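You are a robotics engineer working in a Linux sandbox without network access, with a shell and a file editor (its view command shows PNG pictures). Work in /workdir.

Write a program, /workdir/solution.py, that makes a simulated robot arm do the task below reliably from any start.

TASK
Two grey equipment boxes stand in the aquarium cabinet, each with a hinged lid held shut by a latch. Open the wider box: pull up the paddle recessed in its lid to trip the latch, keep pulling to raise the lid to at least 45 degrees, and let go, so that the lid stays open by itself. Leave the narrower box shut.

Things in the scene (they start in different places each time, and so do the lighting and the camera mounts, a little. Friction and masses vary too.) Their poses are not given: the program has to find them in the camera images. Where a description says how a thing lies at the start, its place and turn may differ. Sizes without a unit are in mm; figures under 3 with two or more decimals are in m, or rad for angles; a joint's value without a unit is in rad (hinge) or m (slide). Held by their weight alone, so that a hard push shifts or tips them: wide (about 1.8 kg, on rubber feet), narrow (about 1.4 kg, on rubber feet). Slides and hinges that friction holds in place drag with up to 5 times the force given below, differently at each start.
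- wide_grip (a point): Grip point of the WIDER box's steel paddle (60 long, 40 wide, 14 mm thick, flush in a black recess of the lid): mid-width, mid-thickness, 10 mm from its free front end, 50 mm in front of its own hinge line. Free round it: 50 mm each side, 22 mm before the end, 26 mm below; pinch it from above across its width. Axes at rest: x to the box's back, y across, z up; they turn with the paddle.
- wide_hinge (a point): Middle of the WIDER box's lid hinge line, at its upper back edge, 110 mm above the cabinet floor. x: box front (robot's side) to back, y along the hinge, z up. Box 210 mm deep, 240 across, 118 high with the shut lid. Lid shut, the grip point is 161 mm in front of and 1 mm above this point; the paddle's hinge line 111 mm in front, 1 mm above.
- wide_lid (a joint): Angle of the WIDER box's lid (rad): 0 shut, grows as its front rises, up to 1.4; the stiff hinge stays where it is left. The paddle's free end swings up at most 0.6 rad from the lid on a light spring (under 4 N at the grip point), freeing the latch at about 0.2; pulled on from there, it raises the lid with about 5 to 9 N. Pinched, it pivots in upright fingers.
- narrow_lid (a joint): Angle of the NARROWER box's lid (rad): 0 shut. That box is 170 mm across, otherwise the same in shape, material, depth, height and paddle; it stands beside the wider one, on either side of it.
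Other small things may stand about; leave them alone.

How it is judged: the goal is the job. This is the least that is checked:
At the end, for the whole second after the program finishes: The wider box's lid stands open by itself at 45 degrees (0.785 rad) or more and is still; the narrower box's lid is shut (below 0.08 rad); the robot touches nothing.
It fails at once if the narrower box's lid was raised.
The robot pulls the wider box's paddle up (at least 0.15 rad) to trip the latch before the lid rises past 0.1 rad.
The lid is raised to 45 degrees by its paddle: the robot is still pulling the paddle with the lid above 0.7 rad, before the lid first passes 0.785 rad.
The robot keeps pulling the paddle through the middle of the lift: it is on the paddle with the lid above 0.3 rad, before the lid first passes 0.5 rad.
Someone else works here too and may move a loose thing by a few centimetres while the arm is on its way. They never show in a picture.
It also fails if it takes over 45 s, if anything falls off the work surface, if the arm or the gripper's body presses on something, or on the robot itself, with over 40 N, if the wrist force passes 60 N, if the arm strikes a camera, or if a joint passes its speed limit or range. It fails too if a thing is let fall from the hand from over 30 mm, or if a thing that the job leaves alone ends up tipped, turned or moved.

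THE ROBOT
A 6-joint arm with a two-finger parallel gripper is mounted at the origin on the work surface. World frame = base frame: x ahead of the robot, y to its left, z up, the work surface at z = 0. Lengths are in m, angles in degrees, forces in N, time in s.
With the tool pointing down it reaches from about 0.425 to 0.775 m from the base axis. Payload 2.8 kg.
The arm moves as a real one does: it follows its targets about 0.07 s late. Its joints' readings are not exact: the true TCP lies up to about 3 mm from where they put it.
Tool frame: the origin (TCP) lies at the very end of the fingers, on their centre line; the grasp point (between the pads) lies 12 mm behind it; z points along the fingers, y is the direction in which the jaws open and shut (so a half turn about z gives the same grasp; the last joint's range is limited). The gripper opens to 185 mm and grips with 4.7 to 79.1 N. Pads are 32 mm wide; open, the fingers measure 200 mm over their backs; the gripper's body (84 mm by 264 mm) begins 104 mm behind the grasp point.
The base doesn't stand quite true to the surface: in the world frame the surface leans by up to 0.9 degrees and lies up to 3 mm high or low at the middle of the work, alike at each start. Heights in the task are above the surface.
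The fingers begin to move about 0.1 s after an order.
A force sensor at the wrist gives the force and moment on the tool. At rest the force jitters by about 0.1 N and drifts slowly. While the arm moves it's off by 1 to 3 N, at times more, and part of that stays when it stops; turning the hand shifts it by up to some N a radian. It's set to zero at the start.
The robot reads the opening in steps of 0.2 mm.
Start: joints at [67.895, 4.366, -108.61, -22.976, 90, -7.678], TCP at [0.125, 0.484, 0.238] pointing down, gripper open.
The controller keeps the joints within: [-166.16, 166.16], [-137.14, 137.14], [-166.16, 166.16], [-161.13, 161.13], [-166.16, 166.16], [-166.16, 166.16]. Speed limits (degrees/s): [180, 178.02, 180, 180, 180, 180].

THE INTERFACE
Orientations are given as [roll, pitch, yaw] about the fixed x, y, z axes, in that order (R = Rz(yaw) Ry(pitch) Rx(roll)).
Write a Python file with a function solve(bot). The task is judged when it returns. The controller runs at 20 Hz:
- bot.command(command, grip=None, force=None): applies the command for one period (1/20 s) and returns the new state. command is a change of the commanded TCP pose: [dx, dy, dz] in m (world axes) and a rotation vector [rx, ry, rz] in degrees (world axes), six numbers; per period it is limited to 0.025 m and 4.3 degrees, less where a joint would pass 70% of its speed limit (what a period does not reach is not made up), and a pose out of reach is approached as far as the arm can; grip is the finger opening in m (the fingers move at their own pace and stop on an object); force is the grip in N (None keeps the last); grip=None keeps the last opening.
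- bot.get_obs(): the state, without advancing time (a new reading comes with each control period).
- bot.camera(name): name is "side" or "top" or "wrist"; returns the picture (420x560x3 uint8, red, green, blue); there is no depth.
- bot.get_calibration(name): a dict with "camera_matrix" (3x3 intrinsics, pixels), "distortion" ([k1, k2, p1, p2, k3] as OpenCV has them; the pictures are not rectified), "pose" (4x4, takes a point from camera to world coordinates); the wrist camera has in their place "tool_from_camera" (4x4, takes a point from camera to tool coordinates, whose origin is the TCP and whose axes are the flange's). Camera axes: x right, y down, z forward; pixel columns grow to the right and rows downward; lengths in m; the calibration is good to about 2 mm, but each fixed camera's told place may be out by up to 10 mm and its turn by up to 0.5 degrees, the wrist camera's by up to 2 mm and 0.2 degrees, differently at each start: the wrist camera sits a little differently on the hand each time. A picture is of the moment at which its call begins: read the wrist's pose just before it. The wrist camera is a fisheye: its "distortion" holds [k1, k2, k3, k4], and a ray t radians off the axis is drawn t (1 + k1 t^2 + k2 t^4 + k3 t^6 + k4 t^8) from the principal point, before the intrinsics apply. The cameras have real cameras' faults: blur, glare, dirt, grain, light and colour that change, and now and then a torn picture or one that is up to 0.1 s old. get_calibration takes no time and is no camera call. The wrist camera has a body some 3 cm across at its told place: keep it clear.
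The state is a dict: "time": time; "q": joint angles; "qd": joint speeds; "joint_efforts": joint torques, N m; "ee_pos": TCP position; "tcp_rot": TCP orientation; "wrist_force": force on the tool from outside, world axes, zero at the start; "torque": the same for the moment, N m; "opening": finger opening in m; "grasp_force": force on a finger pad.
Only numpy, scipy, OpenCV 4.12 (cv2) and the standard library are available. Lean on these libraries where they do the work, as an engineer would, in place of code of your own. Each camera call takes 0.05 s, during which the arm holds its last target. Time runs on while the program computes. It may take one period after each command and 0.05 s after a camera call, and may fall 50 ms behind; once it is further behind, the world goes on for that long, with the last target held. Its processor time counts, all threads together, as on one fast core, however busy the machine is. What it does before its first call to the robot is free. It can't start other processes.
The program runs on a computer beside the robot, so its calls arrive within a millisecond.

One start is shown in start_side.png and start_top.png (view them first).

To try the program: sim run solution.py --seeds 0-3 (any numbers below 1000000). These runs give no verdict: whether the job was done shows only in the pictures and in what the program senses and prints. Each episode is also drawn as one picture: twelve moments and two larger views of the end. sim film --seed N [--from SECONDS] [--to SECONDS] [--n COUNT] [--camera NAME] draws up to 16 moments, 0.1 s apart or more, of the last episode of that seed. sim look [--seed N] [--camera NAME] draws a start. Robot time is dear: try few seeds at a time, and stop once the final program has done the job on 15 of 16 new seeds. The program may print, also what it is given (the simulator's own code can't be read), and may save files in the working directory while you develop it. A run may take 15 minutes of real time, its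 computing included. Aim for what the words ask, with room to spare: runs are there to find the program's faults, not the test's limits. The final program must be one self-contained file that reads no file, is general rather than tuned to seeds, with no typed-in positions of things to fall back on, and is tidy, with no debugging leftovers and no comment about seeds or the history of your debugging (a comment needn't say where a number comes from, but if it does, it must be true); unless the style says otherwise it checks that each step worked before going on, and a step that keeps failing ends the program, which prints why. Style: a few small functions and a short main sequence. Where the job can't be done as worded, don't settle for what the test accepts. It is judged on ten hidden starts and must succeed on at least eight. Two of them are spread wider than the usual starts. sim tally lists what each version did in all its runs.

View /workdir/start_side.png

View /workdir/start_top.png

```bash
cd /workdir; ls -la; sim --help; sim run --help; sim look --help; sim film --help; nproc; python3 -c "import matplotlib, PIL"
```

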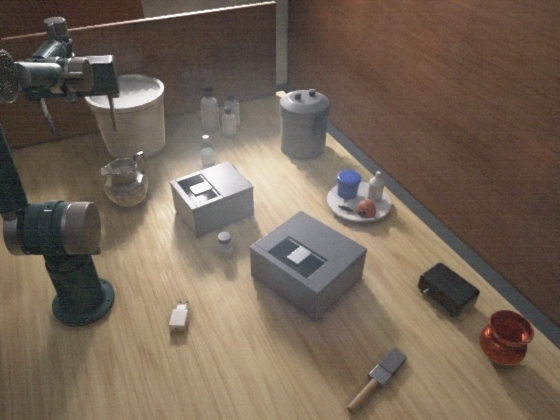

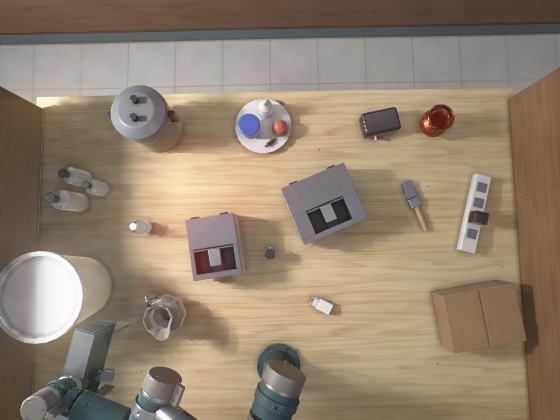

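```text
total 608
drwxr-xr-x  3 agent agent   4096 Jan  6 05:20 .
drwxr-xr-x 23 root  root    4096 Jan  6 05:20 ..
drwxr-xr-x  2 agent agent   4096 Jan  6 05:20 pics
-rw-r--r--  1 agent agent 332466 Jan  1  1970 start_side.png
-rw-r--r--  1 agent agent 270639 Jan  1  1970 start_top.png
usage: sim [-h] {run,look,film,tally} ...

positional arguments:
  {run,look,film,tally}

options:
  -h, --help            show this help message and exit
usage: sim run [-h] [--seeds SEEDS] [--film] program

positional arguments:
  program

options:
  -h, --help     show this help message and exit
  --seeds SEEDS
  --film
usage: sim look [-h] [--seed SEED] [--camera CAMERA]

options:
  -h, --help       show this help message and exit
  --seed SEED
  --camera CAMERA
usage: sim film [-h] [--seed SEED] [--from START] [--to STOP] [--n N]
                [--camera CAMERA]

options:
  -h, --help       show this help message and exit
  --seed SEED
  --from START
  --to STOP
  --n N
  --camera CAMERA
4
Traceback (most recent call last):
  File "<string>", line 1, in <module>
    import matplotlib, PIL
ModuleNotFoundError: No module named 'matplotlib'
```

```bash
cd /workdir; for s in 1 2 3 4 5 6 7 8; do sim look --seed $s --camera top; done; sim look --seed 1 --camera wrist; ls pics
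cat > probe.py <<'E'
import numpy as np, cv2
def solve(bot):
    np.set_printoptions(precision=4,suppress=True)
    print(bot.get_obs())
    for c in ('side','top','wrist'):
        print(c,bot.get_calibration(c))
E
sim run probe.py --seeds 0
```

```text
picture: /workdir/pics/look_1.png
picture: /workdir/pics/look_2.png
picture: /workdir/pics/look_3.png
picture: /workdir/pics/look_4.png
picture: /workdir/pics/look_5.png
picture: /workdir/pics/look_6.png
picture: /workdir/pics/look_7.png
picture: /workdir/pics/look_8.png
picture: /workdir/pics/look_9.png
look_1.png
look_2.png
look_3.png
look_4.png
look_5.png
look_6.png
look_7.png
look_8.png
look_9.png
seed 0: ran (1.3 s)
  peaks (forces smoothed over 0.04 s; joint_speed as a share of its limit): {'wrist_N': 0.15, 'joint_speed': 0.0}
  printed:
    {'time': 0.0, 'q': array([  67.8952,    4.3971, -108.6576,  -22.9454,   90.0003,   -7.6791]), 'qd': array([ 0.0196, -0.014 , -0.0382, -0.0128, -0.0322, -0.0091]), 'joint_efforts': array([ -0.064 , -20.3349,  23.7842,  -5.446 ,  -0.0125,   0.0163]), 'ee_pos': array([0.1244, 0.4838, 0.2377]), 'tcp_rot': array([-179.9851,    0.1083,   75.5742]), 'wrist_force': array([0., 0., 0.]), 'torque': array([-0.0001, -0.0009,  0.0005]), 'grasp_force': 0.0, 'opening': 0.18456899999999998}
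    side {'camera_matrix': array([[470.0675,   0.    , 279.5   ],
           [  0.    , 470.0675, 209.5   ],
           [  0.    ,   0.    ,   1.    ]]), 'distortion': array([0., 0., 0., 0., 0.]), 'pose': array([[ 0.8985, -0.2815,  0.3369,  0.1171],
           [-0.439 , -0.576 ,  0.6896, -0.9787],
           [-0.    , -0.7675, -0.6411,  1.0159],
           [ 0.    ,  0.    ,  0.    ,  1.    ]])}
    top {'camera_matrix': array([[342.6937,   0.    , 286.1237],
           [  0.    , 342.265 , 211.5388],
           [  0.    ,   0.    ,   1.    ]]), 'distortion': array([-0.0529,  0.0621,  0.0002,  0.0004, -0.021 ]), 'pose': array([[-0.0102, -0.9974,  0.0707,  0.4974],
           [-0.9999,  0.0098, -0.0051, -0.0381],
           [ 0.0044, -0.0708, -0.9975,  1.2879],
           [ 0.    ,  0.    ,  0.    ,  1.    ]])}
    wrist {'camera_matrix': array([[216.153,   0.   , 279.101],
           [  0.   , 216.237, 211.187],
           [  0.   ,   0.   ,   1.   ]]), 'distortion': array([-0.0224,  0.0043, -0.0032,  0.0003]), 'tool_from_camera': array([[ 0.0003, -0.9689, -0.2473,  0.0806],
           [ 1.    ,  0.0005, -0.0006,  0.0051],
           [ 0.0007, -0.2473,  0.9689, -0.21  ],
           [ 0.    ,  0.    ,  0.    ,  1.    ]])}
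1 run
```

```bash
cd /workdir; python3 -c "
import cv2,numpy as np
im=[cv2.imread(f'pics/look_{i}.png') for i in range(1,10)]
print([i.shape for i in im])
cv2.imwrite('m.png',np.vstack([np.hstack(im[i:i+3]) for i in (0,3,6)]))"
```

View /workdir/m.png

```text
[(420, 560, 3), (420, 560, 3), (420, 560, 3), (420, 560, 3), (420, 560, 3), (420, 560, 3), (420, 560, 3), (420, 560, 3), (420, 560, 3)]
```

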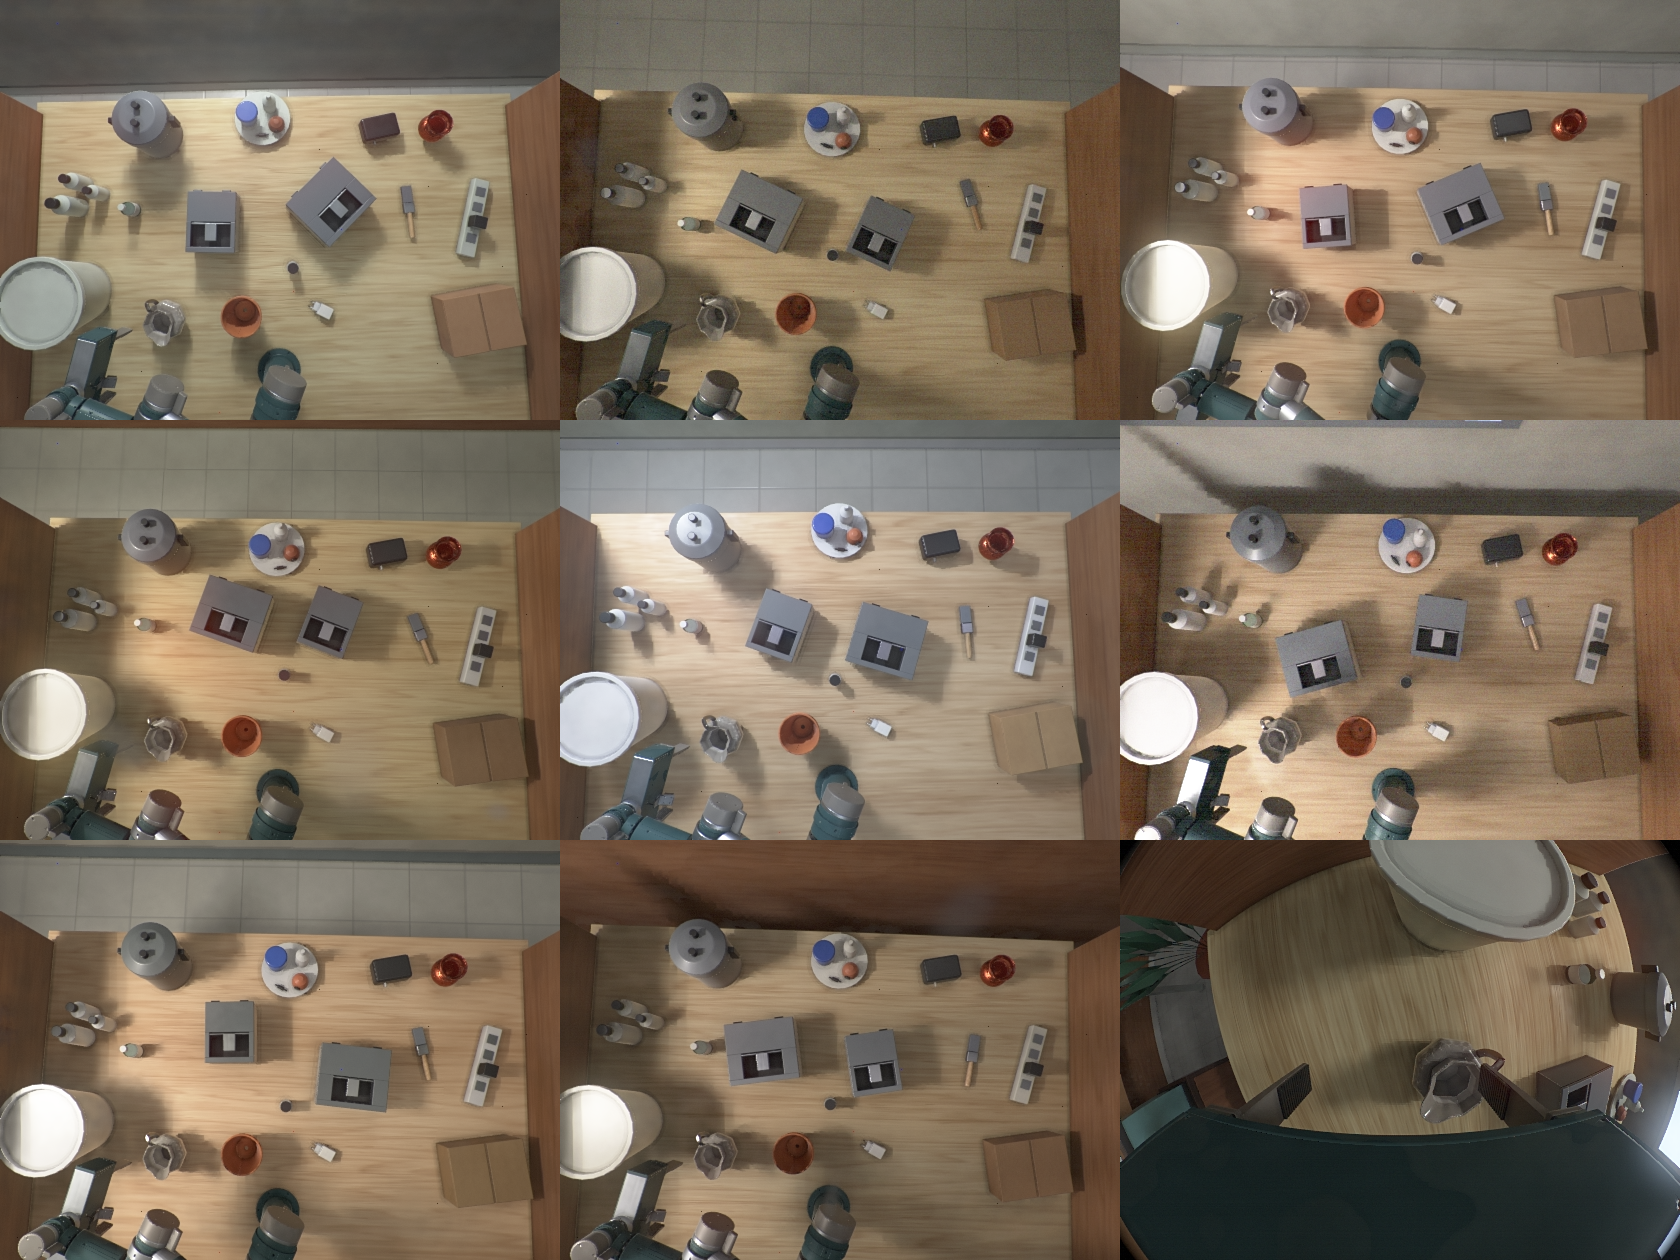

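```bash
cd /workdir; cat > dev0.py <<'E'
import cv2,numpy as np
K=np.array([[342.6937,0,286.1237],[0,342.265,211.5388],[0,0,1]]);D=np.array([-0.0529,0.0621,0.0002,0.0004,-0.021])
T=np.array([[-0.0102,-0.9974,0.0707,0.4974],[-0.9999,0.0098,-0.0051,-0.0381],[0.0044,-0.0708,-0.9975,1.2879],[0,0,0,1]])
o=[]
for i in range(1,9):
    im=cv2.imread(f'pics/look_{i}.png')
    X,Y=np.meshgrid(np.arange(.85,.3,-.0015),np.arange(.45,-.5,-.0015),indexing='ij')
    P=np.stack([X,Y,X*0+.118],-1).reshape(-1,3);P=(P-T[:3,3])@T[:3,:3]
    uv=cv2.projectPoints(P,np.zeros(3),np.zeros(3),K,D)[0].reshape(*X.shape,2).astype('f4')
    o.append(cv2.remap(im,uv,None,cv2.INTER_CUBIC))
cv2.imwrite('m.png',np.vstack([np.hstack(o[i:i+2]) for i in (0,2,4,6)]))
E
python3 dev0.py
```

View /workdir/m.png

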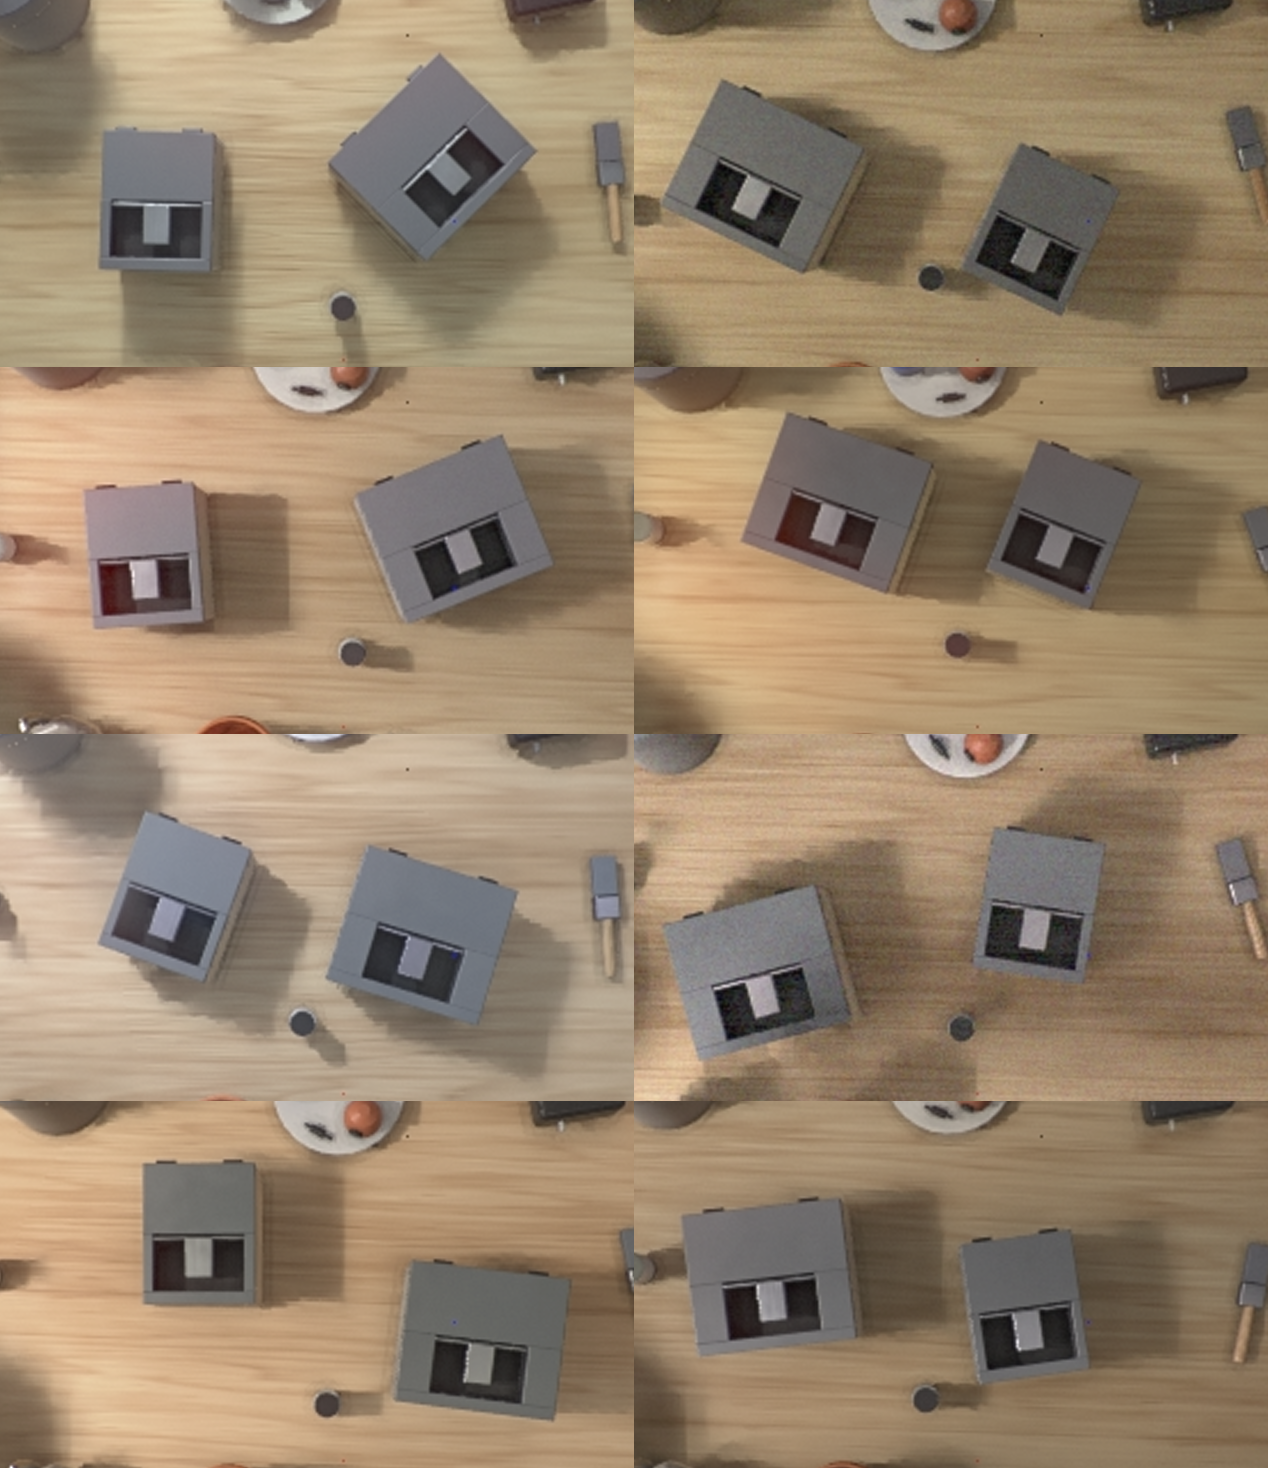

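```bash
cd /workdir; cat > base.py <<'E'
import cv2
import numpy as np
from scipy.optimize import least_squares
from scipy.spatial.transform import Rotation
cv2.setNumThreads(1)
LID_TOP = 0.118
def rot_z(a): return Rotation.from_euler("z", a).as_matrix()
def tool_down(yaw): return Rotation.from_euler("xyz", [np.pi, 0, yaw])
def tool_rot(s): return Rotation.from_euler("xyz", s["tcp_rot"], degrees=True)

class View:
    def __init__(self, bot, name):
        cal, state = bot.get_calibration(name), bot.get_obs()
        self.image = bot.camera(name)
        self.K, self.D = np.array(cal["camera_matrix"]), np.array(cal["distortion"])
        self.fisheye = name == "wrist"
        if self.fisheye:
            tool = np.eye(4)
            tool[:3, :3], tool[:3, 3] = tool_rot(state).as_matrix(), state["ee_pos"]
            self.pose = tool @ cal["tool_from_camera"]
        else:
            self.pose = np.array(cal["pose"])
    def pixels(self, points):
        local = (points.reshape(-1, 1, 3) - self.pose[:3, 3]) @ self.pose[:3, :3]
        project = cv2.fisheye.projectPoints if self.fisheye else cv2.projectPoints
        uv = project(local, np.zeros(3), np.zeros(3), self.K, self.D)[0]
        return uv.reshape(*points.shape[:-1], 2)
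    def colours(self, points):
        return cv2.remap(self.image.astype(np.float32), self.pixels(points).astype(np.float32), None, cv2.INTER_LINEAR)

def grid(xs, ys, z):
    x, y = np.meshgrid(xs, ys, indexing="ij")
    return np.stack([x, y, np.full_like(x, z)], -1)

def find_paddles(view, xs, ys, yaws, count):
    step = xs[1]-xs[0]
    plan = np.log(view.colours(grid(xs, ys, LID_TOP)).mean(-1) + 15)
    n = round(0.1/step)
    cells = grid(*[np.arange(-n, n+1)*step]*2, 0)
    plan = cv2.copyMakeBorder(plan, n,n,n,n, cv2.BORDER_REPLICATE)
    scores=[]
    for yaw in yaws:
        x, y, _ = np.moveaxis(cells @ rot_z(yaw), -1, 0)
        mask = (x > -0.047) & (x < 0.09) & (abs(y) < 0.083)
        dark = (x > -0.032) & (x < 0.052) & (abs(y) < 0.07) & ~((x > -0.01) & (abs(y) < 0.02))
        t = cv2.GaussianBlur(1-dark.astype(np.float32),(3,3),0)
        scores.append(cv2.matchTemplate(plan, t, cv2.TM_CCOEFF_NORMED, mask=mask.astype(np.float32)))
    scores = np.nan_to_num(np.array(scores),posinf=0,neginf=0)
    out=[]
    for _ in range(count):
        k,i,j = np.unravel_index(scores.argmax(), scores.shape)
        out.append((np.array([xs[i], ys[j], LID_TOP, yaws[k]]), scores[k,i,j]))
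        scores[:, np.hypot(*np.meshgrid(xs-xs[i], ys-ys[j], indexing='ij'))<0.13]=0
    return out

def flank(view, box):
    def col(y0,y1):
        p = grid(np.linspace(0,0.15,30), np.linspace(y0,y1,5),0) @ rot_z(box[3]).T + box[:3]
        return np.log(view.colours(p)+10).mean(1)
    d=[]
    for s in (1,-1):
        e = col(s*.095,s*.11)-col(s*.074,s*.079)
        d.append(np.median(np.abs(e[:,0]-e[:,2])))
    return d

def move(bot, cmd, pos, yaw, grip=None, speed=0.3):
    p0,y0 = cmd
    n = int(np.ceil(20*1.5*max(np.linalg.norm(pos-p0)/speed, abs(yaw-y0)/1.0)))+1
    t=np.linspace(0,1,n+1); 
    for d in np.diff(t*t*(3-2*t)):
        bot.command([*(d*(pos-p0)),0,0,np.degrees(d*(yaw-y0))],grip=grip)
    return pos,yaw
E
cat > dev1.py <<'E'
from base import *
import time
class B:
    def __init__(s,i): s.i=i
    def get_obs(s): pass
    def camera(s,n): return cv2.imread(f'pics/look_{s.i}.png')[...,::-1].copy()
    def get_calibration(s,n): return dict(camera_matrix=np.array([[342.6937,0,286.1237],[0,342.265,211.5388],[0,0,1]]),distortion=np.array([-0.0529,0.0621,0.0002,0.0004,-0.021]),pose=np.array([[-0.0102,-0.9974,0.0707,0.4974],[-0.9999,0.0098,-0.0051,-0.0381],[0.0044,-0.0708,-0.9975,1.2879],[0,0,0,1]]))
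np.set_printoptions(precision=3,suppress=True)
for i in range(1,9):
    v=View(B(i),'top');t=time.time()
    r=find_paddles(v,np.arange(.25,.85,.004),np.arange(-.55,.55,.004),np.radians(np.arange(-80,81,5)),3)
    print(i,time.time()-t)
    for b,s in r: print('  ',b,s,np.array(flank(v,b)))
E
python3 dev1.py
cat base.py > probe.py; cat >> probe.py <<'E'
import pickle
def solve(bot):
    s=bot.get_obs(); v=View(bot,'top')
    r=find_paddles(v,np.arange(.25,.85,.004),np.arange(-.55,.55,.004),np.radians(np.arange(-80,81,5)),2)
    b=max((x[0] for x in r),key=lambda b:-max(flank(v,b)))
    print(r,b)
    cmd=(np.array(s['ee_pos']),np.radians(s['tcp_rot'][2]))
    cmd=move(bot,cmd,np.array([.15,.5,.33]),cmd[1],grip=.085)
    cmd=move(bot,cmd,np.array([.42,.3,.33]),(cmd[1]+b[3])/2)
    vs=[v]
    for h in (.26,.2,.15):
        cmd=move(bot,cmd,np.array([b[0],b[1],h]),b[3])
        for _ in range(6): s=bot.command([0]*6)
        vs.append(View(bot,'wrist')); print(s['time'],s['ee_pos'],cmd,s['q'],s['wrist_force'])
    vs.append(View(bot,'top'))
    pickle.dump((b,[x.__dict__ for x in vs]),open(f'd_{int(b[0]*1000)}_{int(b[1]*1000)}.pkl','wb'))
E
sim run probe.py --seeds 1-2
```

```text
1 0.38089776039123535
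   [0.494 0.218 0.118 0.   ] 0.91415834 [0.311 0.316]
   [ 0.578 -0.234  0.118  0.785] 0.87935066 [0.005 0.013]
   [ 0.622 -0.502  0.118  0.   ] 0.5807918 [0.003 0.009]
2 0.36957859992980957
   [ 0.458 -0.134  0.118 -0.436] 0.9042349 [0.305 0.363]
   [ 0.538  0.282  0.118 -0.436] 0.8894528 [0.017 0.009]
   [ 0.578 -0.186  0.118 -0.175] 0.55127525 [0.018 0.013]
3 0.37318968772888184
   [ 0.558 -0.25   0.118  0.349] 0.9211798 [0.003 0.004]
   [0.514 0.234 0.118 0.087] 0.90897614 [0.259 0.357]
   [0.61  0.09  0.118 0.   ] 0.6307225 [0.006 0.006]
4 0.37770557403564453
   [ 0.562 -0.174  0.118 -0.349] 0.8930198 [0.328 0.369]
   [ 0.598  0.166  0.118 -0.349] 0.8788949 [0.037 0.003]
   [ 0.614 -0.45   0.118 -0.262] 0.54851466 [0.016 0.013]
5 0.36919569969177246
   [ 0.554  0.206  0.118 -0.349] 0.92208546 [0.281 0.295]
   [ 0.498 -0.166  0.118 -0.262] 0.91599005 [0.009 0.003]
   [ 0.562 -0.286  0.118 -0.873] 0.5491082 [0.021 0.011]
6 0.3684418201446533
   [ 0.538 -0.146  0.118 -0.175] 0.9140515 [0.371 0.377]
   [0.434 0.25  0.118 0.262] 0.8841547 [0.01  0.018]
   [ 0.718 -0.246  0.118  0.   ] 0.58907884 [0.017 0.02 ]
7 0.36763501167297363
   [ 0.434 -0.266  0.118 -0.087] 0.9033691 [0.004 0.003]
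   [0.594 0.154 0.118 0.   ] 0.89320284 [0.337 0.391]
   [ 0.566 -0.238  0.118  0.   ] 0.5843425 [0.011 0.008]
8 0.36940765380859375
   [ 0.486 -0.142  0.118  0.175] 0.897755 [0.348 0.338]
   [0.53  0.242 0.118 0.175] 0.89679164 [0.012 0.004]
   [ 0.59  -0.282  0.118  0.087] 0.6170543 [0.012 0.014]
seed 1: ran (8.61 s, 0.36 s of it while the program computed)
  peaks (forces smoothed over 0.04 s; joint_speed as a share of its limit): {'wrist_N': 3.4, 'joint_speed': 0.31}
  printed:
    [(array([0.486, 0.242, 0.118, 0.   ]), np.float32(0.92232734)), (array([ 0.566     , -0.222     ,  0.118     ,  0.78539816]), np.float32(0.8867707))] [ 0.566      -0.222       0.118       0.78539816]
    5.8083 [ 0.56628296 -0.22171283  0.26074023] (array([ 0.566, -0.222,  0.26 ]), np.float64(0.7853981633974483)) [-27.68953671  19.67070793 -84.07623985 -13.76104149  89.99971587
     -72.68364045] [-0.9735376  -0.1944362   0.02204645]
    6.5083 [ 0.56636218 -0.22173706  0.20017229] (array([ 0.566, -0.222,  0.2  ]), np.float64(0.7853981633974483)) [-27.68830612  22.92866509 -92.37262926 -25.20794857  90.00020448
     -72.68321425] [-0.62853982 -0.26173551  0.06843655]
    7.2083 [ 0.56621191 -0.22167671  0.15115156] (array([ 0.566, -0.222,  0.15 ]), np.float64(0.7853981633974483)) [-27.68994701  26.73239061 -97.96284724 -34.73207771  90.00039214
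     -72.6835746 ] [-0.76528258 -0.51901312  0.0163572 ]
seed 2: ran (7.22 s, 0.38 s of it while the program computed)
  peaks (forces smoothed over 0.04 s; joint_speed as a share of its limit): {'wrist_N': 3.71, 'joint_speed': 0.31}
  printed:
    [(array([ 0.458     , -0.138     ,  0.118     , -0.43633231]), np.float32(0.9212011)), (array([ 0.53      ,  0.29      ,  0.118     , -0.43633231]), np.float32(0.9075609))] [ 0.53        0.29        0.118      -0.43633231]
    4.425 [0.52976317 0.29052303 0.25999468] (array([0.53, 0.29, 0.26]), np.float64(-0.4363323129985824)) [ 22.39097182  19.16497568 -84.87063594 -13.92643513  89.99989413
      47.37267523] [-0.94747491 -0.3562514   0.32716916]
    5.125 [0.53115874 0.29080448 0.20117749] (array([0.53, 0.29, 0.2 ]), np.float64(-0.4363323129985824)) [ 22.3652701   22.40122822 -93.11321327 -25.59562425  89.99960933
      47.37172301] [-0.8102246  -0.46220951 -0.04907286]
    5.825 [0.530262   0.29036383 0.150917  ] (array([0.53, 0.29, 0.15]), np.float64(-0.4363323129985824)) [ 22.35914787  26.29749949 -98.75541379 -35.07719675  89.99918446
      47.37188444] [-0.80466905 -0.45999435  0.28979182]
seed 1 drawn, picture: /workdir/pics/film_3_1.png
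seed 2 drawn, picture: /workdir/pics/film_3_2.png
2 run
```

```bash
cd /workdir; cat > dev2.py <<'E'
from base import *
import pickle,glob
rows=[];rows2=[]
for f in sorted(glob.glob('d_*.pkl')):
    b,ds=pickle.load(open(f,'rb'));vs=[]
    for d in ds:
        v=View.__new__(View);v.__dict__=d;vs.append(v)
    rows.append(np.hstack([v.image for v in vs[1:4]]))
    P=grid(np.linspace(.19,-.09,560),np.linspace(.14,-.14,560),0)@rot_z(b[3]).T+b[:3]
    rows.append(np.hstack([v.colours(P) for v in vs[1:4]]).astype('u1'))
cv2.imwrite('m.png',np.vstack(rows)[...,::-1])
E
python3 dev2.py
```

View /workdir/m.png

View /workdir/pics/film_3_1.png

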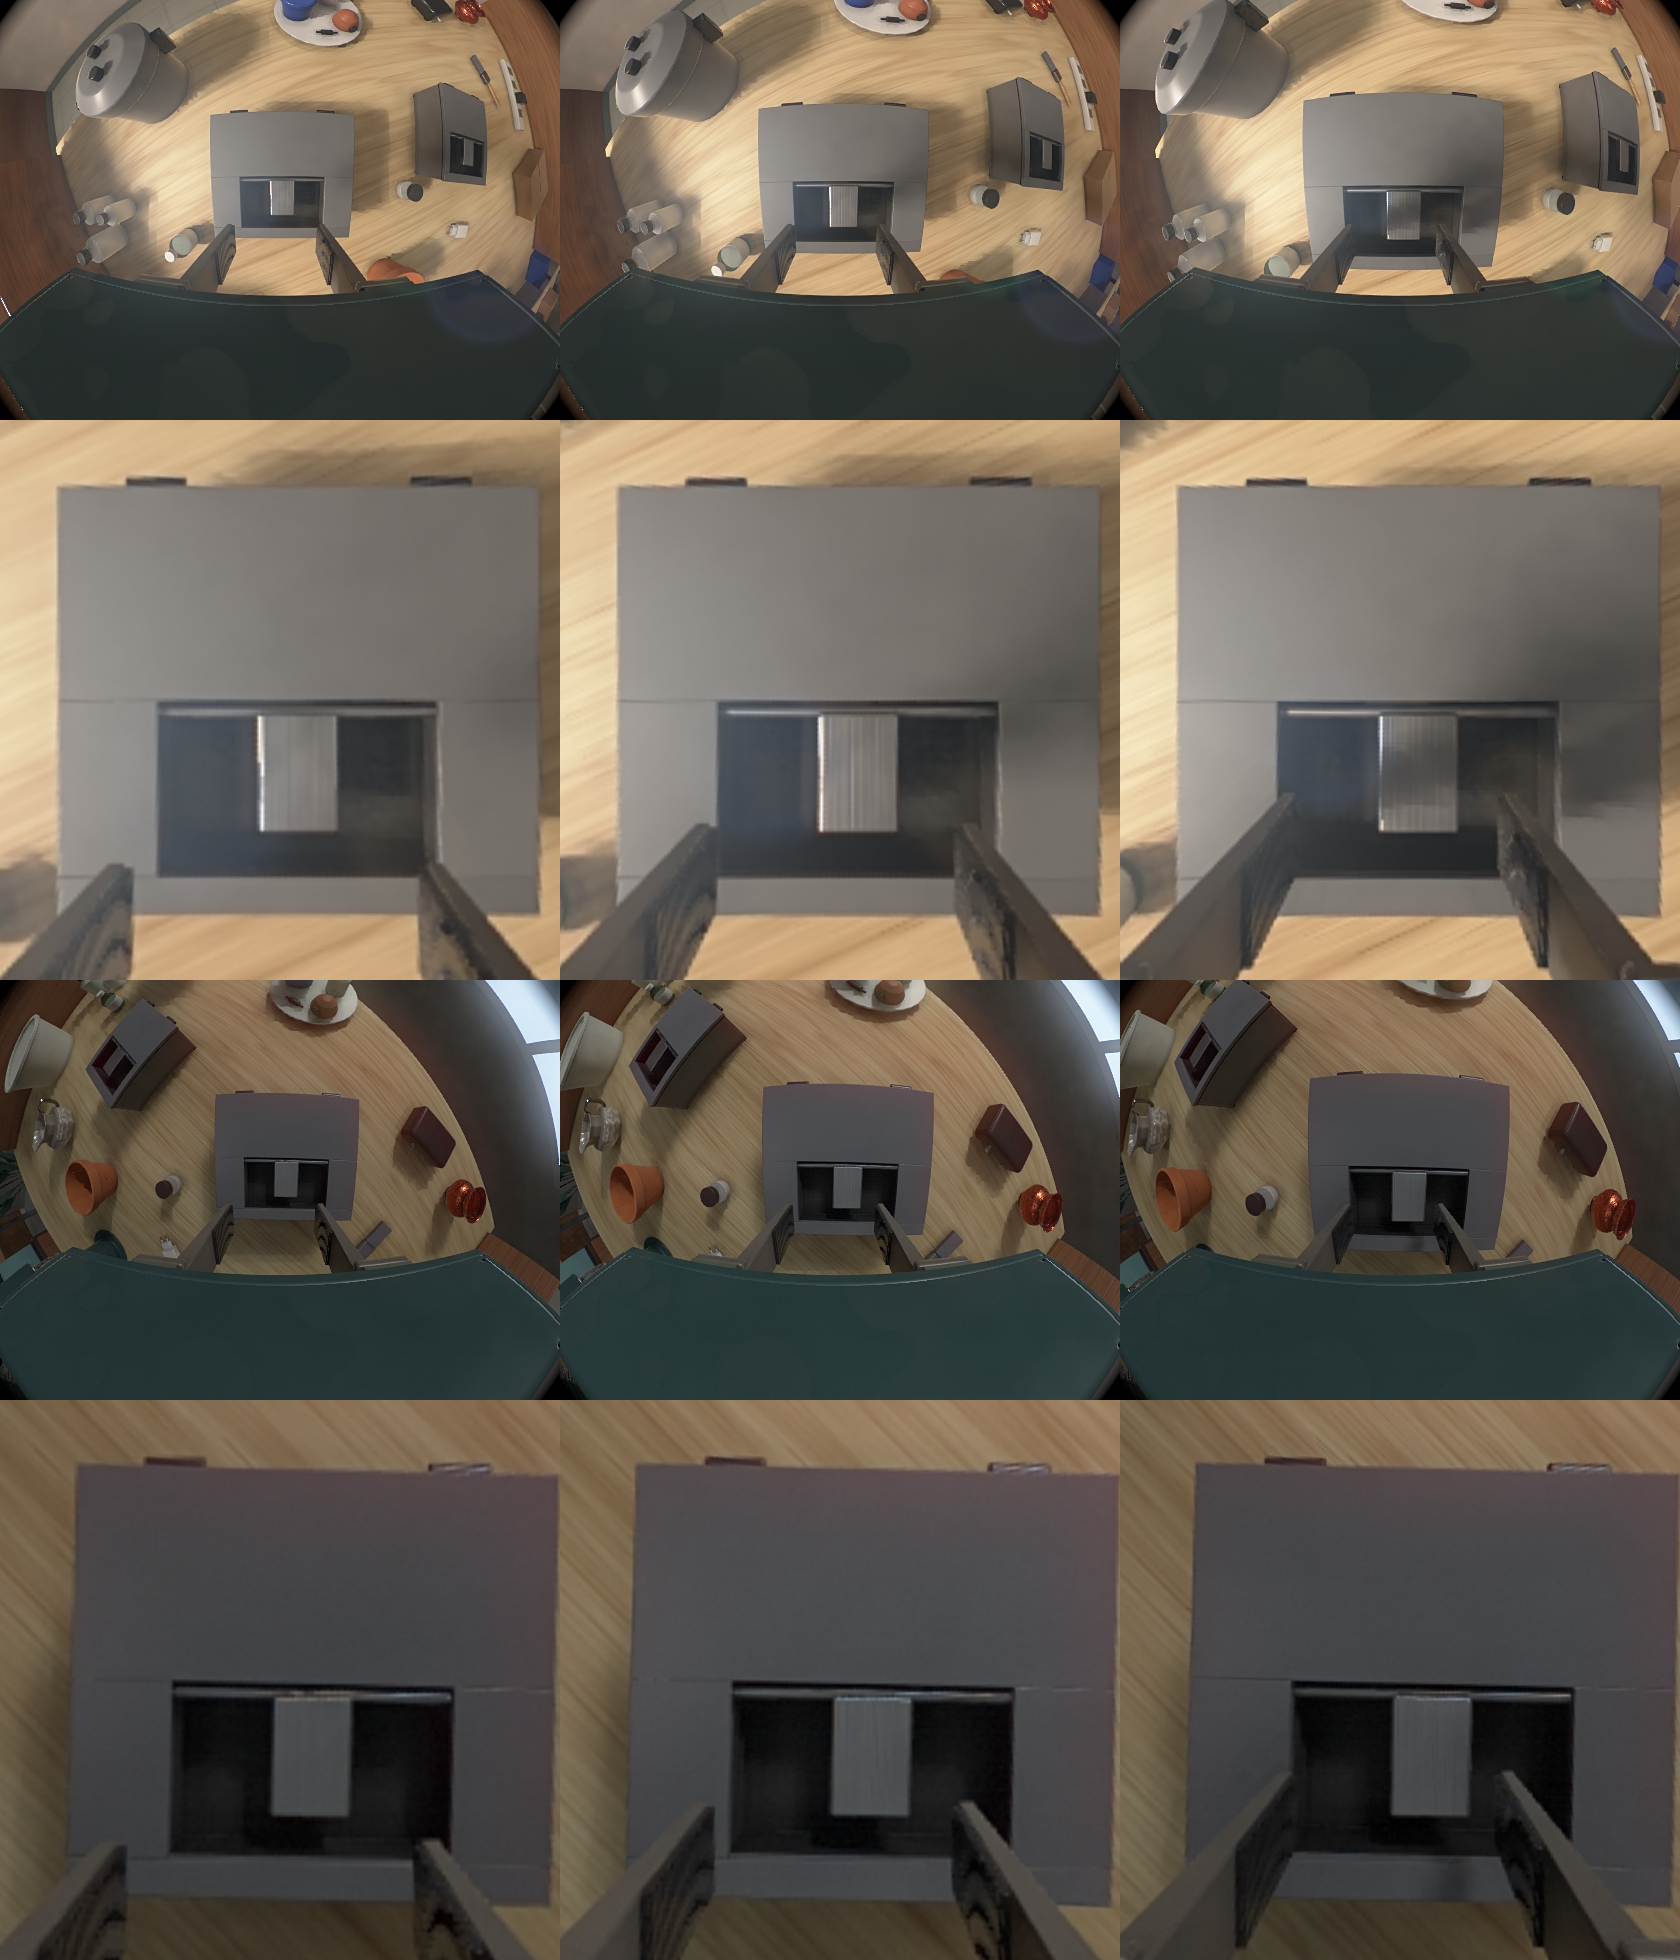

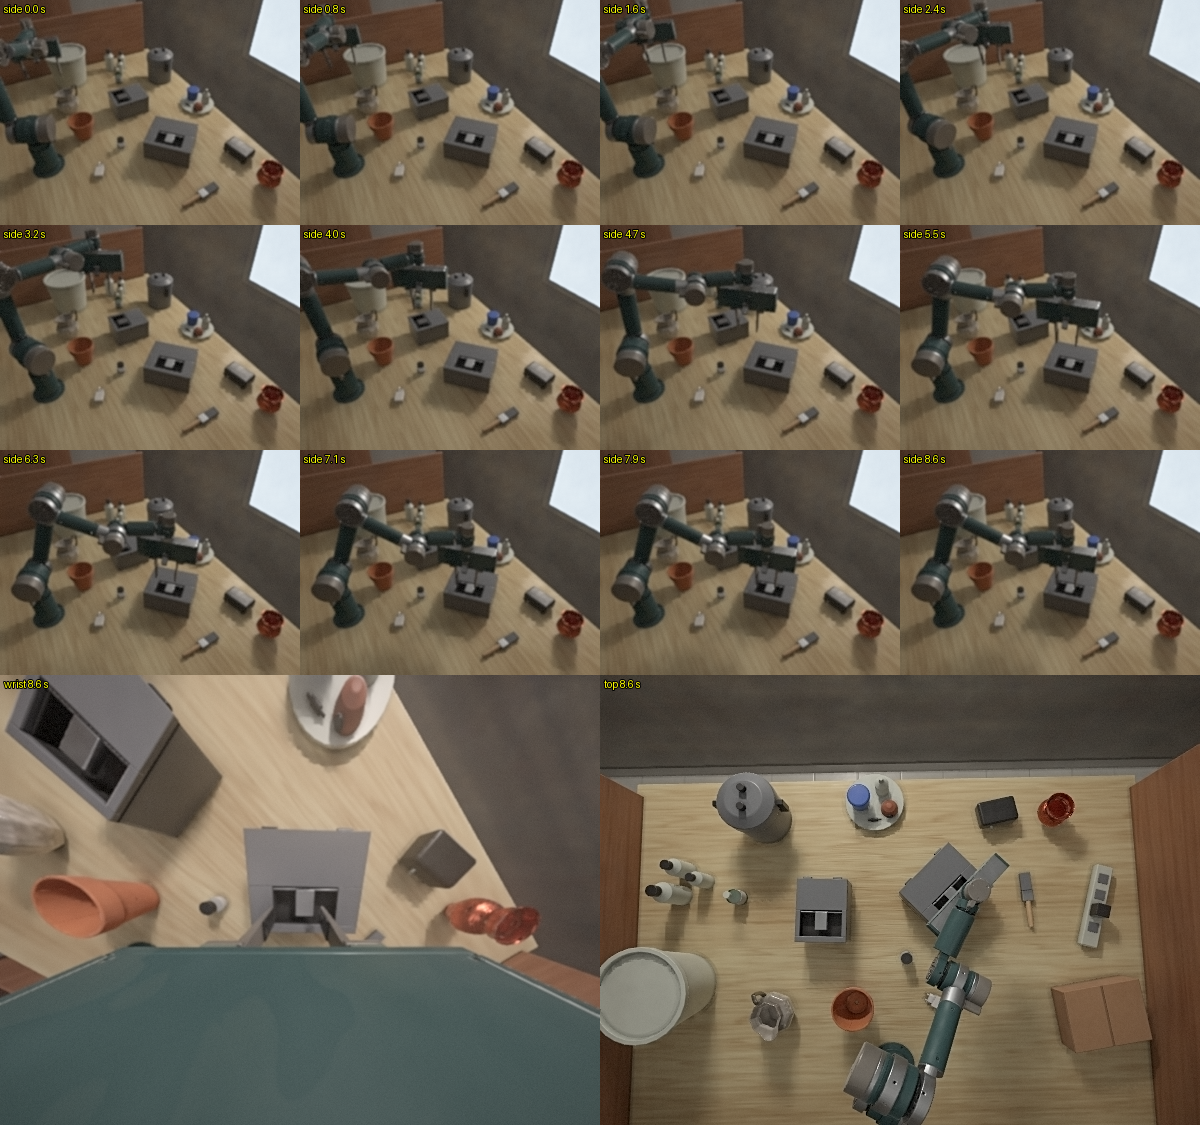

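```bash
cd /workdir; cat > solution.py <<'E'
"""Open the wider of two latched boxes by its paddle and leave the lid standing.

The top camera picks the wider box and the wrist camera measures its pose. Upright
fingers pinch the paddle and carry it round the paddle's hinge, then round the lid's,
giving way to any force that does not lie along the path.

A box pose is [x, y, z, yaw] of the point on the shut lid's top face right above the
grip point. The box frame sits there: x to the box's back, y across, z up.
"""
import cv2
import numpy as np
from scipy.optimize import least_squares
from scipy.spatial.transform import Rotation

cv2.setNumThreads(1)

PERIOD = 0.05
TIME_LIMIT = 45.0
UP = np.array([0.0, 0.0, 1.0])

# Box geometry, in the box frame.
LID_HEIGHT = 0.118
LID_HINGE = np.array([0.161, 0.0, -0.008])
PADDLE_HINGE = np.array([0.050, 0.0, -0.007])
GRIP_POINT = np.array([0.0, 0.0, -0.007])
PADDLE_WIDTH = 0.040
PADDLE_SWING = 0.6
EDGES = [  # (x, y) of the two ends of each straight edge on the wide lid's top face
    ((0.161, -0.060), (0.161, 0.060)),    # lid: back, left, right
    ((0.000, 0.120), (0.150, 0.120)),
    ((0.000, -0.120), (0.150, -0.120)),
    ((0.005, 0.070), (0.045, 0.070)),     # recess: left, right, front
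    ((0.005, -0.070), (0.045, -0.070)),
    ((-0.032, -0.035), (-0.032, 0.035)),
    ((-0.005, 0.020), (0.040, 0.020)),    # paddle: left, right, free end
    ((-0.005, -0.020), (0.040, -0.020)),
    ((-0.010, -0.015), (-0.010, 0.015)),
]

TRAVEL_HEIGHT = 0.32
TIP_DEPTH = 0.014       # fingertips below the grip point
OPENING = 0.085         # leaves equal room to the paddle and to the recess walls
GRIP_FORCE = 25.0
LID_TARGET = 1.08
LID_ENOUGH = 0.85
MIN_MATCH = 0.7


class StepFailed(Exception):
    """A step did not have the effect it should have had."""


# ---------------------------------------------------------------- geometry

def box_axes(box):
    return Rotation.from_euler("z", box[3]).as_matrix()


def to_world(box, points):
    return points @ box_axes(box).T + box[:3]


def swing(points, hinge, angle):
    """Turn box-frame points about a hinge so that what lies in front of it rises."""
    return (points - hinge) @ Rotation.from_euler("y", angle).as_matrix().T + hinge


def grid(xs, ys, z=0.0):
    x, y = np.meshgrid(xs, ys, indexing="ij")
    return np.stack([x, y, np.full_like(x, z)], axis=-1)


def tool_rotation(state):
    return Rotation.from_euler("xyz", state["tcp_rot"], degrees=True)


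# ---------------------------------------------------------------- vision

class View:
    """One picture, whose colours can be read at world points."""

    def __init__(self, bot, name):
        calibration, state = bot.get_calibration(name), bot.get_obs()
        self.image = bot.camera(name).astype(np.float32)
        self.lens = np.array(calibration["camera_matrix"]), np.array(calibration["distortion"])
        if name == "wrist":
            tool = np.eye(4)
            tool[:3, :3], tool[:3, 3] = tool_rotation(state).as_matrix(), state["ee_pos"]
            self.pose, self.model = tool @ calibration["tool_from_camera"], cv2.fisheye
        else:
            self.pose, self.model = np.array(calibration["pose"]), cv2

    def log_colours(self, points):
        """Logarithmic RGB at an (m, n, 3) array of world points."""
        local = (points.reshape(-1, 1, 3) - self.pose[:3, 3]) @ self.pose[:3, :3]
        pixels = self.model.projectPoints(local, np.zeros(3), np.zeros(3), *self.lens)[0]
        pixels = pixels.reshape(*points.shape[:2], 2).astype(np.float32)
        return np.log(cv2.remap(self.image, pixels, None, cv2.INTER_LINEAR) + 15)


def lid_pattern(points):
    """Expected brightness round the paddle, and a mask of where that holds for both boxes."""
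    x, y = points[..., 0], np.abs(points[..., 1])
    recess = (x > -0.032) & (x < 0.052) & (y < 0.070)
    paddle = (x > -0.010) & (y < PADDLE_WIDTH / 2)
    brightness = cv2.GaussianBlur(np.float32(paddle | ~recess), (3, 3), 0)
    return brightness, np.float32((x > -0.047) & (x < 0.090) & (y < 0.083))


def match_lids(view, x_range, y_range, yaws, count, cell=0.004):
    """Rough poses of the `count` shut lids that best match the pattern in an area."""
    xs, ys = np.arange(*x_range, cell), np.arange(*y_range, cell)
    half = round(0.1 / cell)
    plan = view.log_colours(grid(*(v[0] + cell * np.arange(-half, len(v) + half) for v in (xs, ys)),
                                 LID_HEIGHT)).mean(axis=-1)
    patch = grid(*[cell * np.arange(-half, half + 1)] * 2)
    patterns = (lid_pattern(patch @ box_axes([0, 0, 0, yaw])) for yaw in yaws)
    scores = np.array([cv2.matchTemplate(plan, pattern, cv2.TM_CCOEFF_NORMED, mask=mask)
                       for pattern, mask in patterns])
    scores = np.nan_to_num(scores, posinf=0, neginf=0)
    boxes = []
    for _ in range(count):
        k, i, j = np.unravel_index(scores.argmax(), scores.shape)
        print("DBG match", scores[k, i, j])
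        if scores[k, i, j] < MIN_MATCH:
            raise StepFailed("no shut lid with a paddle was seen where one should be")
        boxes.append(np.array([xs[i], ys[j], LID_HEIGHT, yaws[k]]))
        scores[:, np.hypot(xs[:, None] - xs[i], ys - ys[j]) < 0.13] = 0
    return boxes


def flank_contrast(view, box):
    """Hue change from the lid to the strips that only the wider lid covers."""
    def hue(near, far):
        strip = grid(np.linspace(0, 0.15, 30), np.linspace(near, far, 5))
        colours = view.log_colours(to_world(box, strip)).mean(axis=1)
        return colours[:, 0] - colours[:, 2]
    return sum(np.median(np.abs(hue(side * 0.095, side * 0.110) - hue(side * 0.074, side * 0.079)))
               for side in (1, -1))


def find_wide_box(bot):
    """Rough pose of the wider box, from the top camera."""
    view = View(bot, "top")
    boxes = match_lids(view, (0.25, 0.85), (-0.6, 0.6), np.radians(np.arange(-85, 86, 5)), 2)
    contrasts = [flank_contrast(view, box) for box in boxes]
    print("DBG contrasts", contrasts)
    if max(contrasts) < 2 * min(contrasts):
        raise StepFailed("could not tell the wider box from the narrower one")
    return boxes[np.argmin(contrasts)]


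def fit_edges(view, box, reach):
    """Fit the pose to edges sought within `reach`; also give the share of them that agree."""
    ends = np.pad(np.array(EDGES), ((0, 0), (0, 0), (0, 1)))
    points = np.linspace(ends[:, 0], ends[:, 1], 12, axis=1).reshape(-1, 3)
    normals = np.repeat(np.cross(ends[:, 1] - ends[:, 0], UP), 12, axis=0)
    normals /= np.linalg.norm(normals, axis=1, keepdims=True)
    offsets = np.arange(-reach, reach, 0.00025)
    probes = to_world(box, points[:, None] + offsets[:, None] * normals[:, None])
    slopes = np.gradient(cv2.GaussianBlur(view.log_colours(probes), (13, 1), 2.5), axis=1)
    found = probes[np.arange(len(points)), np.linalg.norm(slopes, axis=-1).argmax(axis=1)]
    eye = view.pose[:3, 3]

    def misses(pose):
        on_lid = eye + (found - eye) * (pose[2] - eye[2]) / (box[2] - eye[2])
        return np.sum(((on_lid - pose[:3]) @ box_axes(pose) - points) * normals, axis=1)

    fit = least_squares(lambda pose: misses(pose) / 0.0007, box, loss="soft_l1", x_scale="jac")
    print("DBG edges", np.round(np.median(misses(fit.x).reshape(-1, 12), axis=1) * 1e3, 1), np.round(fit.x, 4), np.mean(np.abs(misses(fit.x)) < 0.0015).round(2))
    return fit.x, np.mean(np.abs(misses(fit.x)) < 0.0015)


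def measure_box(bot, box):
    """Exact pose of the wide box from the wrist camera, even if it has been moved."""
    view = View(bot, "wrist")
    span = np.array([-0.08, 0.08])
    box, = match_lids(view, box[0] + span, box[1] + span, box[3] + np.radians(np.arange(-24, 25, 3)), 1)
    for reach in (0.008, 0.004):
        box, agreement = fit_edges(view, box, reach)
    if agreement < 0.7 or abs(box[2] - LID_HEIGHT) > 0.015:
        raise StepFailed("the edges in the wrist picture do not fit the wide lid")
    return box


def measure_lid_angle(bot, box):
    """The lid angle at which the pattern round the paddle best matches the wrist picture."""
    view = View(bot, "wrist")
    patch = grid(np.arange(-0.05, 0.09, 0.002), np.arange(-0.084, 0.085, 0.002))
    pattern, mask = lid_pattern(patch)
    angles = np.arange(0, 1.41, 0.02)
    seen = (view.log_colours(to_world(box, swing(patch, LID_HINGE, angle))).mean(axis=-1) for angle in angles)
    scores = [np.corrcoef(lid[mask > 0], pattern[mask > 0])[0, 1] for lid in seen]
    print("DBG lid", angles[np.argmax(scores)], max(scores))
    import pickle; pickle.dump((box, view.image, view.pose, view.lens), open(f"e_{int(box[0]*1000)}_{int(box[1]*1000)}.pkl", "wb")) # DBG
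    if max(scores) < 0.5:
        raise StepFailed("the lid was not recognised after the pull")
    return angles[np.argmax(scores)]


# ---------------------------------------------------------------- motion

def hold(bot, seconds, **gripper):
    for _ in range(round(seconds / PERIOD)):
        state = bot.command(np.zeros(6), **gripper)
    return state


def ease(seconds):
    """Fractions from 0 to 1, one per period, that start and end gently."""
    t = np.linspace(0, 1, int(seconds / PERIOD) + 3)
    return t * t * (3 - 2 * t)


def move(bot, target, yaw, speed=0.25, max_force=20.0):
    """Take the TCP round the base to `target`, pointing down; stop if it meets something."""
    state = bot.get_obs()
    start, force_before = np.array(state["ee_pos"]), np.array(state["wrist_force"])
    turn = (Rotation.from_euler("xyz", [np.pi, 0, yaw]) * tool_rotation(state).inv()).as_rotvec(degrees=True)
    fractions = ease(max(np.linalg.norm(target - start) / speed, np.linalg.norm(turn) / 45))
    radius, bearing, z = (np.interp(fractions, (0, 1), ends) for ends in zip(
        *((np.hypot(p[0], p[1]), np.arctan2(p[1], p[0]), p[2]) for p in (start, target))))
    path = np.column_stack([radius * np.cos(bearing), radius * np.sin(bearing), z])
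    for step, share in zip(np.diff(path, axis=0), np.diff(fractions)):
        state = bot.command([*step, *(share * turn)])
        if np.linalg.norm(state["wrist_force"] - force_before) > max_force:
            raise StepFailed("the hand met something on its way")
    if np.linalg.norm(hold(bot, 0.35)["ee_pos"] - target) > 0.01:
        raise StepFailed("the arm did not reach its target")


def rise(bot, height):
    """Move straight up by `height`."""
    for step in np.diff(ease(height / 0.12)) * height:
        bot.command([0, 0, step, 0, 0, 0])
    hold(bot, 0.35)


def retry(step, *args, tries=3):
    for left in reversed(range(tries)):
        try:
            return step(*args)
        except StepFailed as failure:
            if not left:
                raise
            print(f"{step.__name__}: {failure}; trying again")


# ---------------------------------------------------------------- steps

def line_up(bot, box):
    """Come down to just above the paddle, following the box until its pose holds still."""
    for height in (0.10, 0.03, 0.03, 0.03, 0.03):
        move(bot, box[:3] + height * UP, box[3])
        previous, box = box, retry(measure_box, bot, box)
        if height < 0.05 and np.linalg.norm(box[:3] - previous[:3]) < 0.003:
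            return box
    raise StepFailed("the box's measured pose does not settle")


def pinch_paddle(bot, box):
    """Pinch the paddle across its width and return the box's exact pose."""
    box = line_up(bot, box)
    try:
        move(bot, to_world(box, GRIP_POINT) - TIP_DEPTH * UP, box[3], speed=0.04, max_force=8.0)
        print("DBG before", bot.get_obs()["wrist_force"], bot.get_obs()["time"])
        hold(bot, 0.5, grip=PADDLE_WIDTH + 0.012, force=GRIP_FORCE)
        state = hold(bot, 0.8, grip=0.0)
        print("DBG pinch", state["opening"], state["grasp_force"], state["wrist_force"])
        if abs(state["opening"] - PADDLE_WIDTH) > 0.005 or state["grasp_force"] < GRIP_FORCE / 2:
            raise StepFailed("the fingers did not close on the paddle")
    except StepFailed:
        hold(bot, 0.5, grip=OPENING)
        rise(bot, 0.08)
        raise
    return box


def pull_along(bot, box, path, force_zero):
    """Carry the paddle along a box-frame path, giving way to forces across the path."""
    for i, step in enumerate(np.diff(to_world(box, path), axis=0)):
        state = bot.get_obs()
        force, along = state["wrist_force"] - force_zero, step / np.linalg.norm(step)
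        if i % 5 == 0: print("DBG", round(state["time"], 2), ((state["ee_pos"] + TIP_DEPTH * UP - box[:3]) @ box_axes(box) * 1e3).round(1), (((state["ee_pos"] + TIP_DEPTH * UP - box[:3]) @ box_axes(box) - path[i]) * 1e3).round(1), (force @ box_axes(box)).round(1), round(force @ along, 1), (state["torque"] @ box_axes(box)).round(2), state["opening"], round(state["grasp_force"], 1))
        if state["opening"] < PADDLE_WIDTH - 0.008:
            raise StepFailed("the paddle slipped out of the fingers")
        if np.linalg.norm(force) > 30:
            raise StepFailed("the lid does not give way")
        across = force - (force @ along) * along
        give = 4e-5 * max(np.linalg.norm(across) - 2.0, 0) * across / max(np.linalg.norm(across), 1e-6)
        bot.command([*(step + give), 0, 0, 0])


def raise_lid(bot, box):
    """Swing the paddle up to its stop, go on round the lid's hinge, let go and lift clear."""
    force_zero = np.array(bot.get_obs()["wrist_force"])
    trip = np.array([swing(GRIP_POINT, PADDLE_HINGE, a) for a in PADDLE_SWING * ease(1.5)])
    lift = np.array([swing(trip[-1], LID_HINGE, a) for a in LID_TARGET * ease(6.0)])
    try:
        pull_along(bot, box, np.vstack([trip, lift[1:]]), force_zero)
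    finally:
        hold(bot, 0.3)
        hold(bot, 1.0, grip=OPENING)
        rise(bot, 0.08)


def solve(bot):
    try:
        box = retry(find_wide_box, bot)
        hold(bot, PERIOD, grip=OPENING)
        rise(bot, TRAVEL_HEIGHT - bot.get_obs()["ee_pos"][2])
        move(bot, np.array([*box[:2], TRAVEL_HEIGHT]), box[3])
        box = retry(pinch_paddle, bot, box)
        raise_lid(bot, box)
        angle = retry(measure_lid_angle, bot, box)
        if angle < LID_ENOUGH:
            raise StepFailed(f"the lid stands at only {np.degrees(angle):.0f} degrees")
        print(f"The wider box's lid stands open at {np.degrees(angle):.0f} degrees.")
    except StepFailed as failure:
        print(f"Stopped: {failure}.")
E
cat > dev3.py <<'E'
from solution import *
import solution,pickle,glob,time
for f in sorted(glob.glob('d_*.pkl')):
    b,ds=pickle.load(open(f,'rb'))
    for d in ds[1:4]:
        v=View.__new__(View);v.image=d['image'].astype('f4');v.pose=d['pose'];v.lens=d['K'],d['D'];v.model=cv2.fisheye
        solution.View=lambda *a:v
        t=time.time();measure_box(None,b+[.03,-.04,0,.1]);print(time.time()-t)
E
python3 dev3.py
```

```text
DBG match 0.8200905
DBG edges [ 0.9  0.4 -0.1  0.1 -0.7 -0.7  1.1 -0.2 -0. ] [ 0.5214  0.2843  0.1197 -0.4374] 0.96
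DBG edges [ 0.9  0.3 -0.1 -0.  -0.7 -0.7  1.  -0.2  0. ] [ 0.5214  0.2843  0.1197 -0.4372] 0.97
0.04810833930969238
DBG match 0.76712567
DBG edges [ 1.   0.4 -0.3  0.1 -0.7 -0.8  0.7 -0.5  0. ] [ 0.5213  0.2842  0.1201 -0.4358] 0.94
DBG edges [ 0.8  0.4 -0.2  0.1 -0.7 -0.8  0.6 -0.6  0. ] [ 0.5213  0.2843  0.1202 -0.4388] 0.98
0.0414426326751709
DBG match 0.7020184
DBG edges [ 1.2 -0.4 -4.2  0.7 -0.4 -0.7  0.5 -0.5  0. ] [ 0.521   0.283   0.1208 -0.3587] 0.53
DBG edges [ 0.8  0.2  0.3  0.6 -1.5 -0.8  0.5 -0.6  0.1] [ 0.521   0.2835  0.121  -0.3952] 0.75
0.04172348976135254
DBG match 0.8776105
DBG edges [ 0.2  0.1  0.3  0.1 -0.6  1.  -0.  -0.1 -1.6] [ 0.5724 -0.2374  0.1202  0.7645] 0.89
DBG edges [ 0.1 -0.1  0.3  0.1 -0.5  0.9  0.  -0.2 -1.6] [ 0.5724 -0.2374  0.1204  0.7637] 0.93
0.042764902114868164
DBG match 0.8335082
DBG edges [ 0.  -0.4  0.3  0.7 -0.3  1.1 -0.  -0.3 -1.6] [ 0.5727 -0.2371  0.1203  0.7659] 0.92
DBG edges [-0.  -0.6  0.4  0.7 -0.3  1.3  0.  -0.3 -1.3] [ 0.5726 -0.2372  0.1205  0.7636] 0.93
0.04095864295959473
DBG match 0.79747325
DBG edges [-0.1 -0.5  0.2  1.7 -0.1  1.4  0.1 -0.6 -1.6] [ 0.5728 -0.2369  0.1207  0.7645] 0.81
DBG edges [ 0.  -0.4  0.1  1.3 -0.2  1.5  0.1 -0.2 -1.5] [ 0.5727 -0.2369  0.1208  0.7633] 0.81
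0.04105734825134277
```

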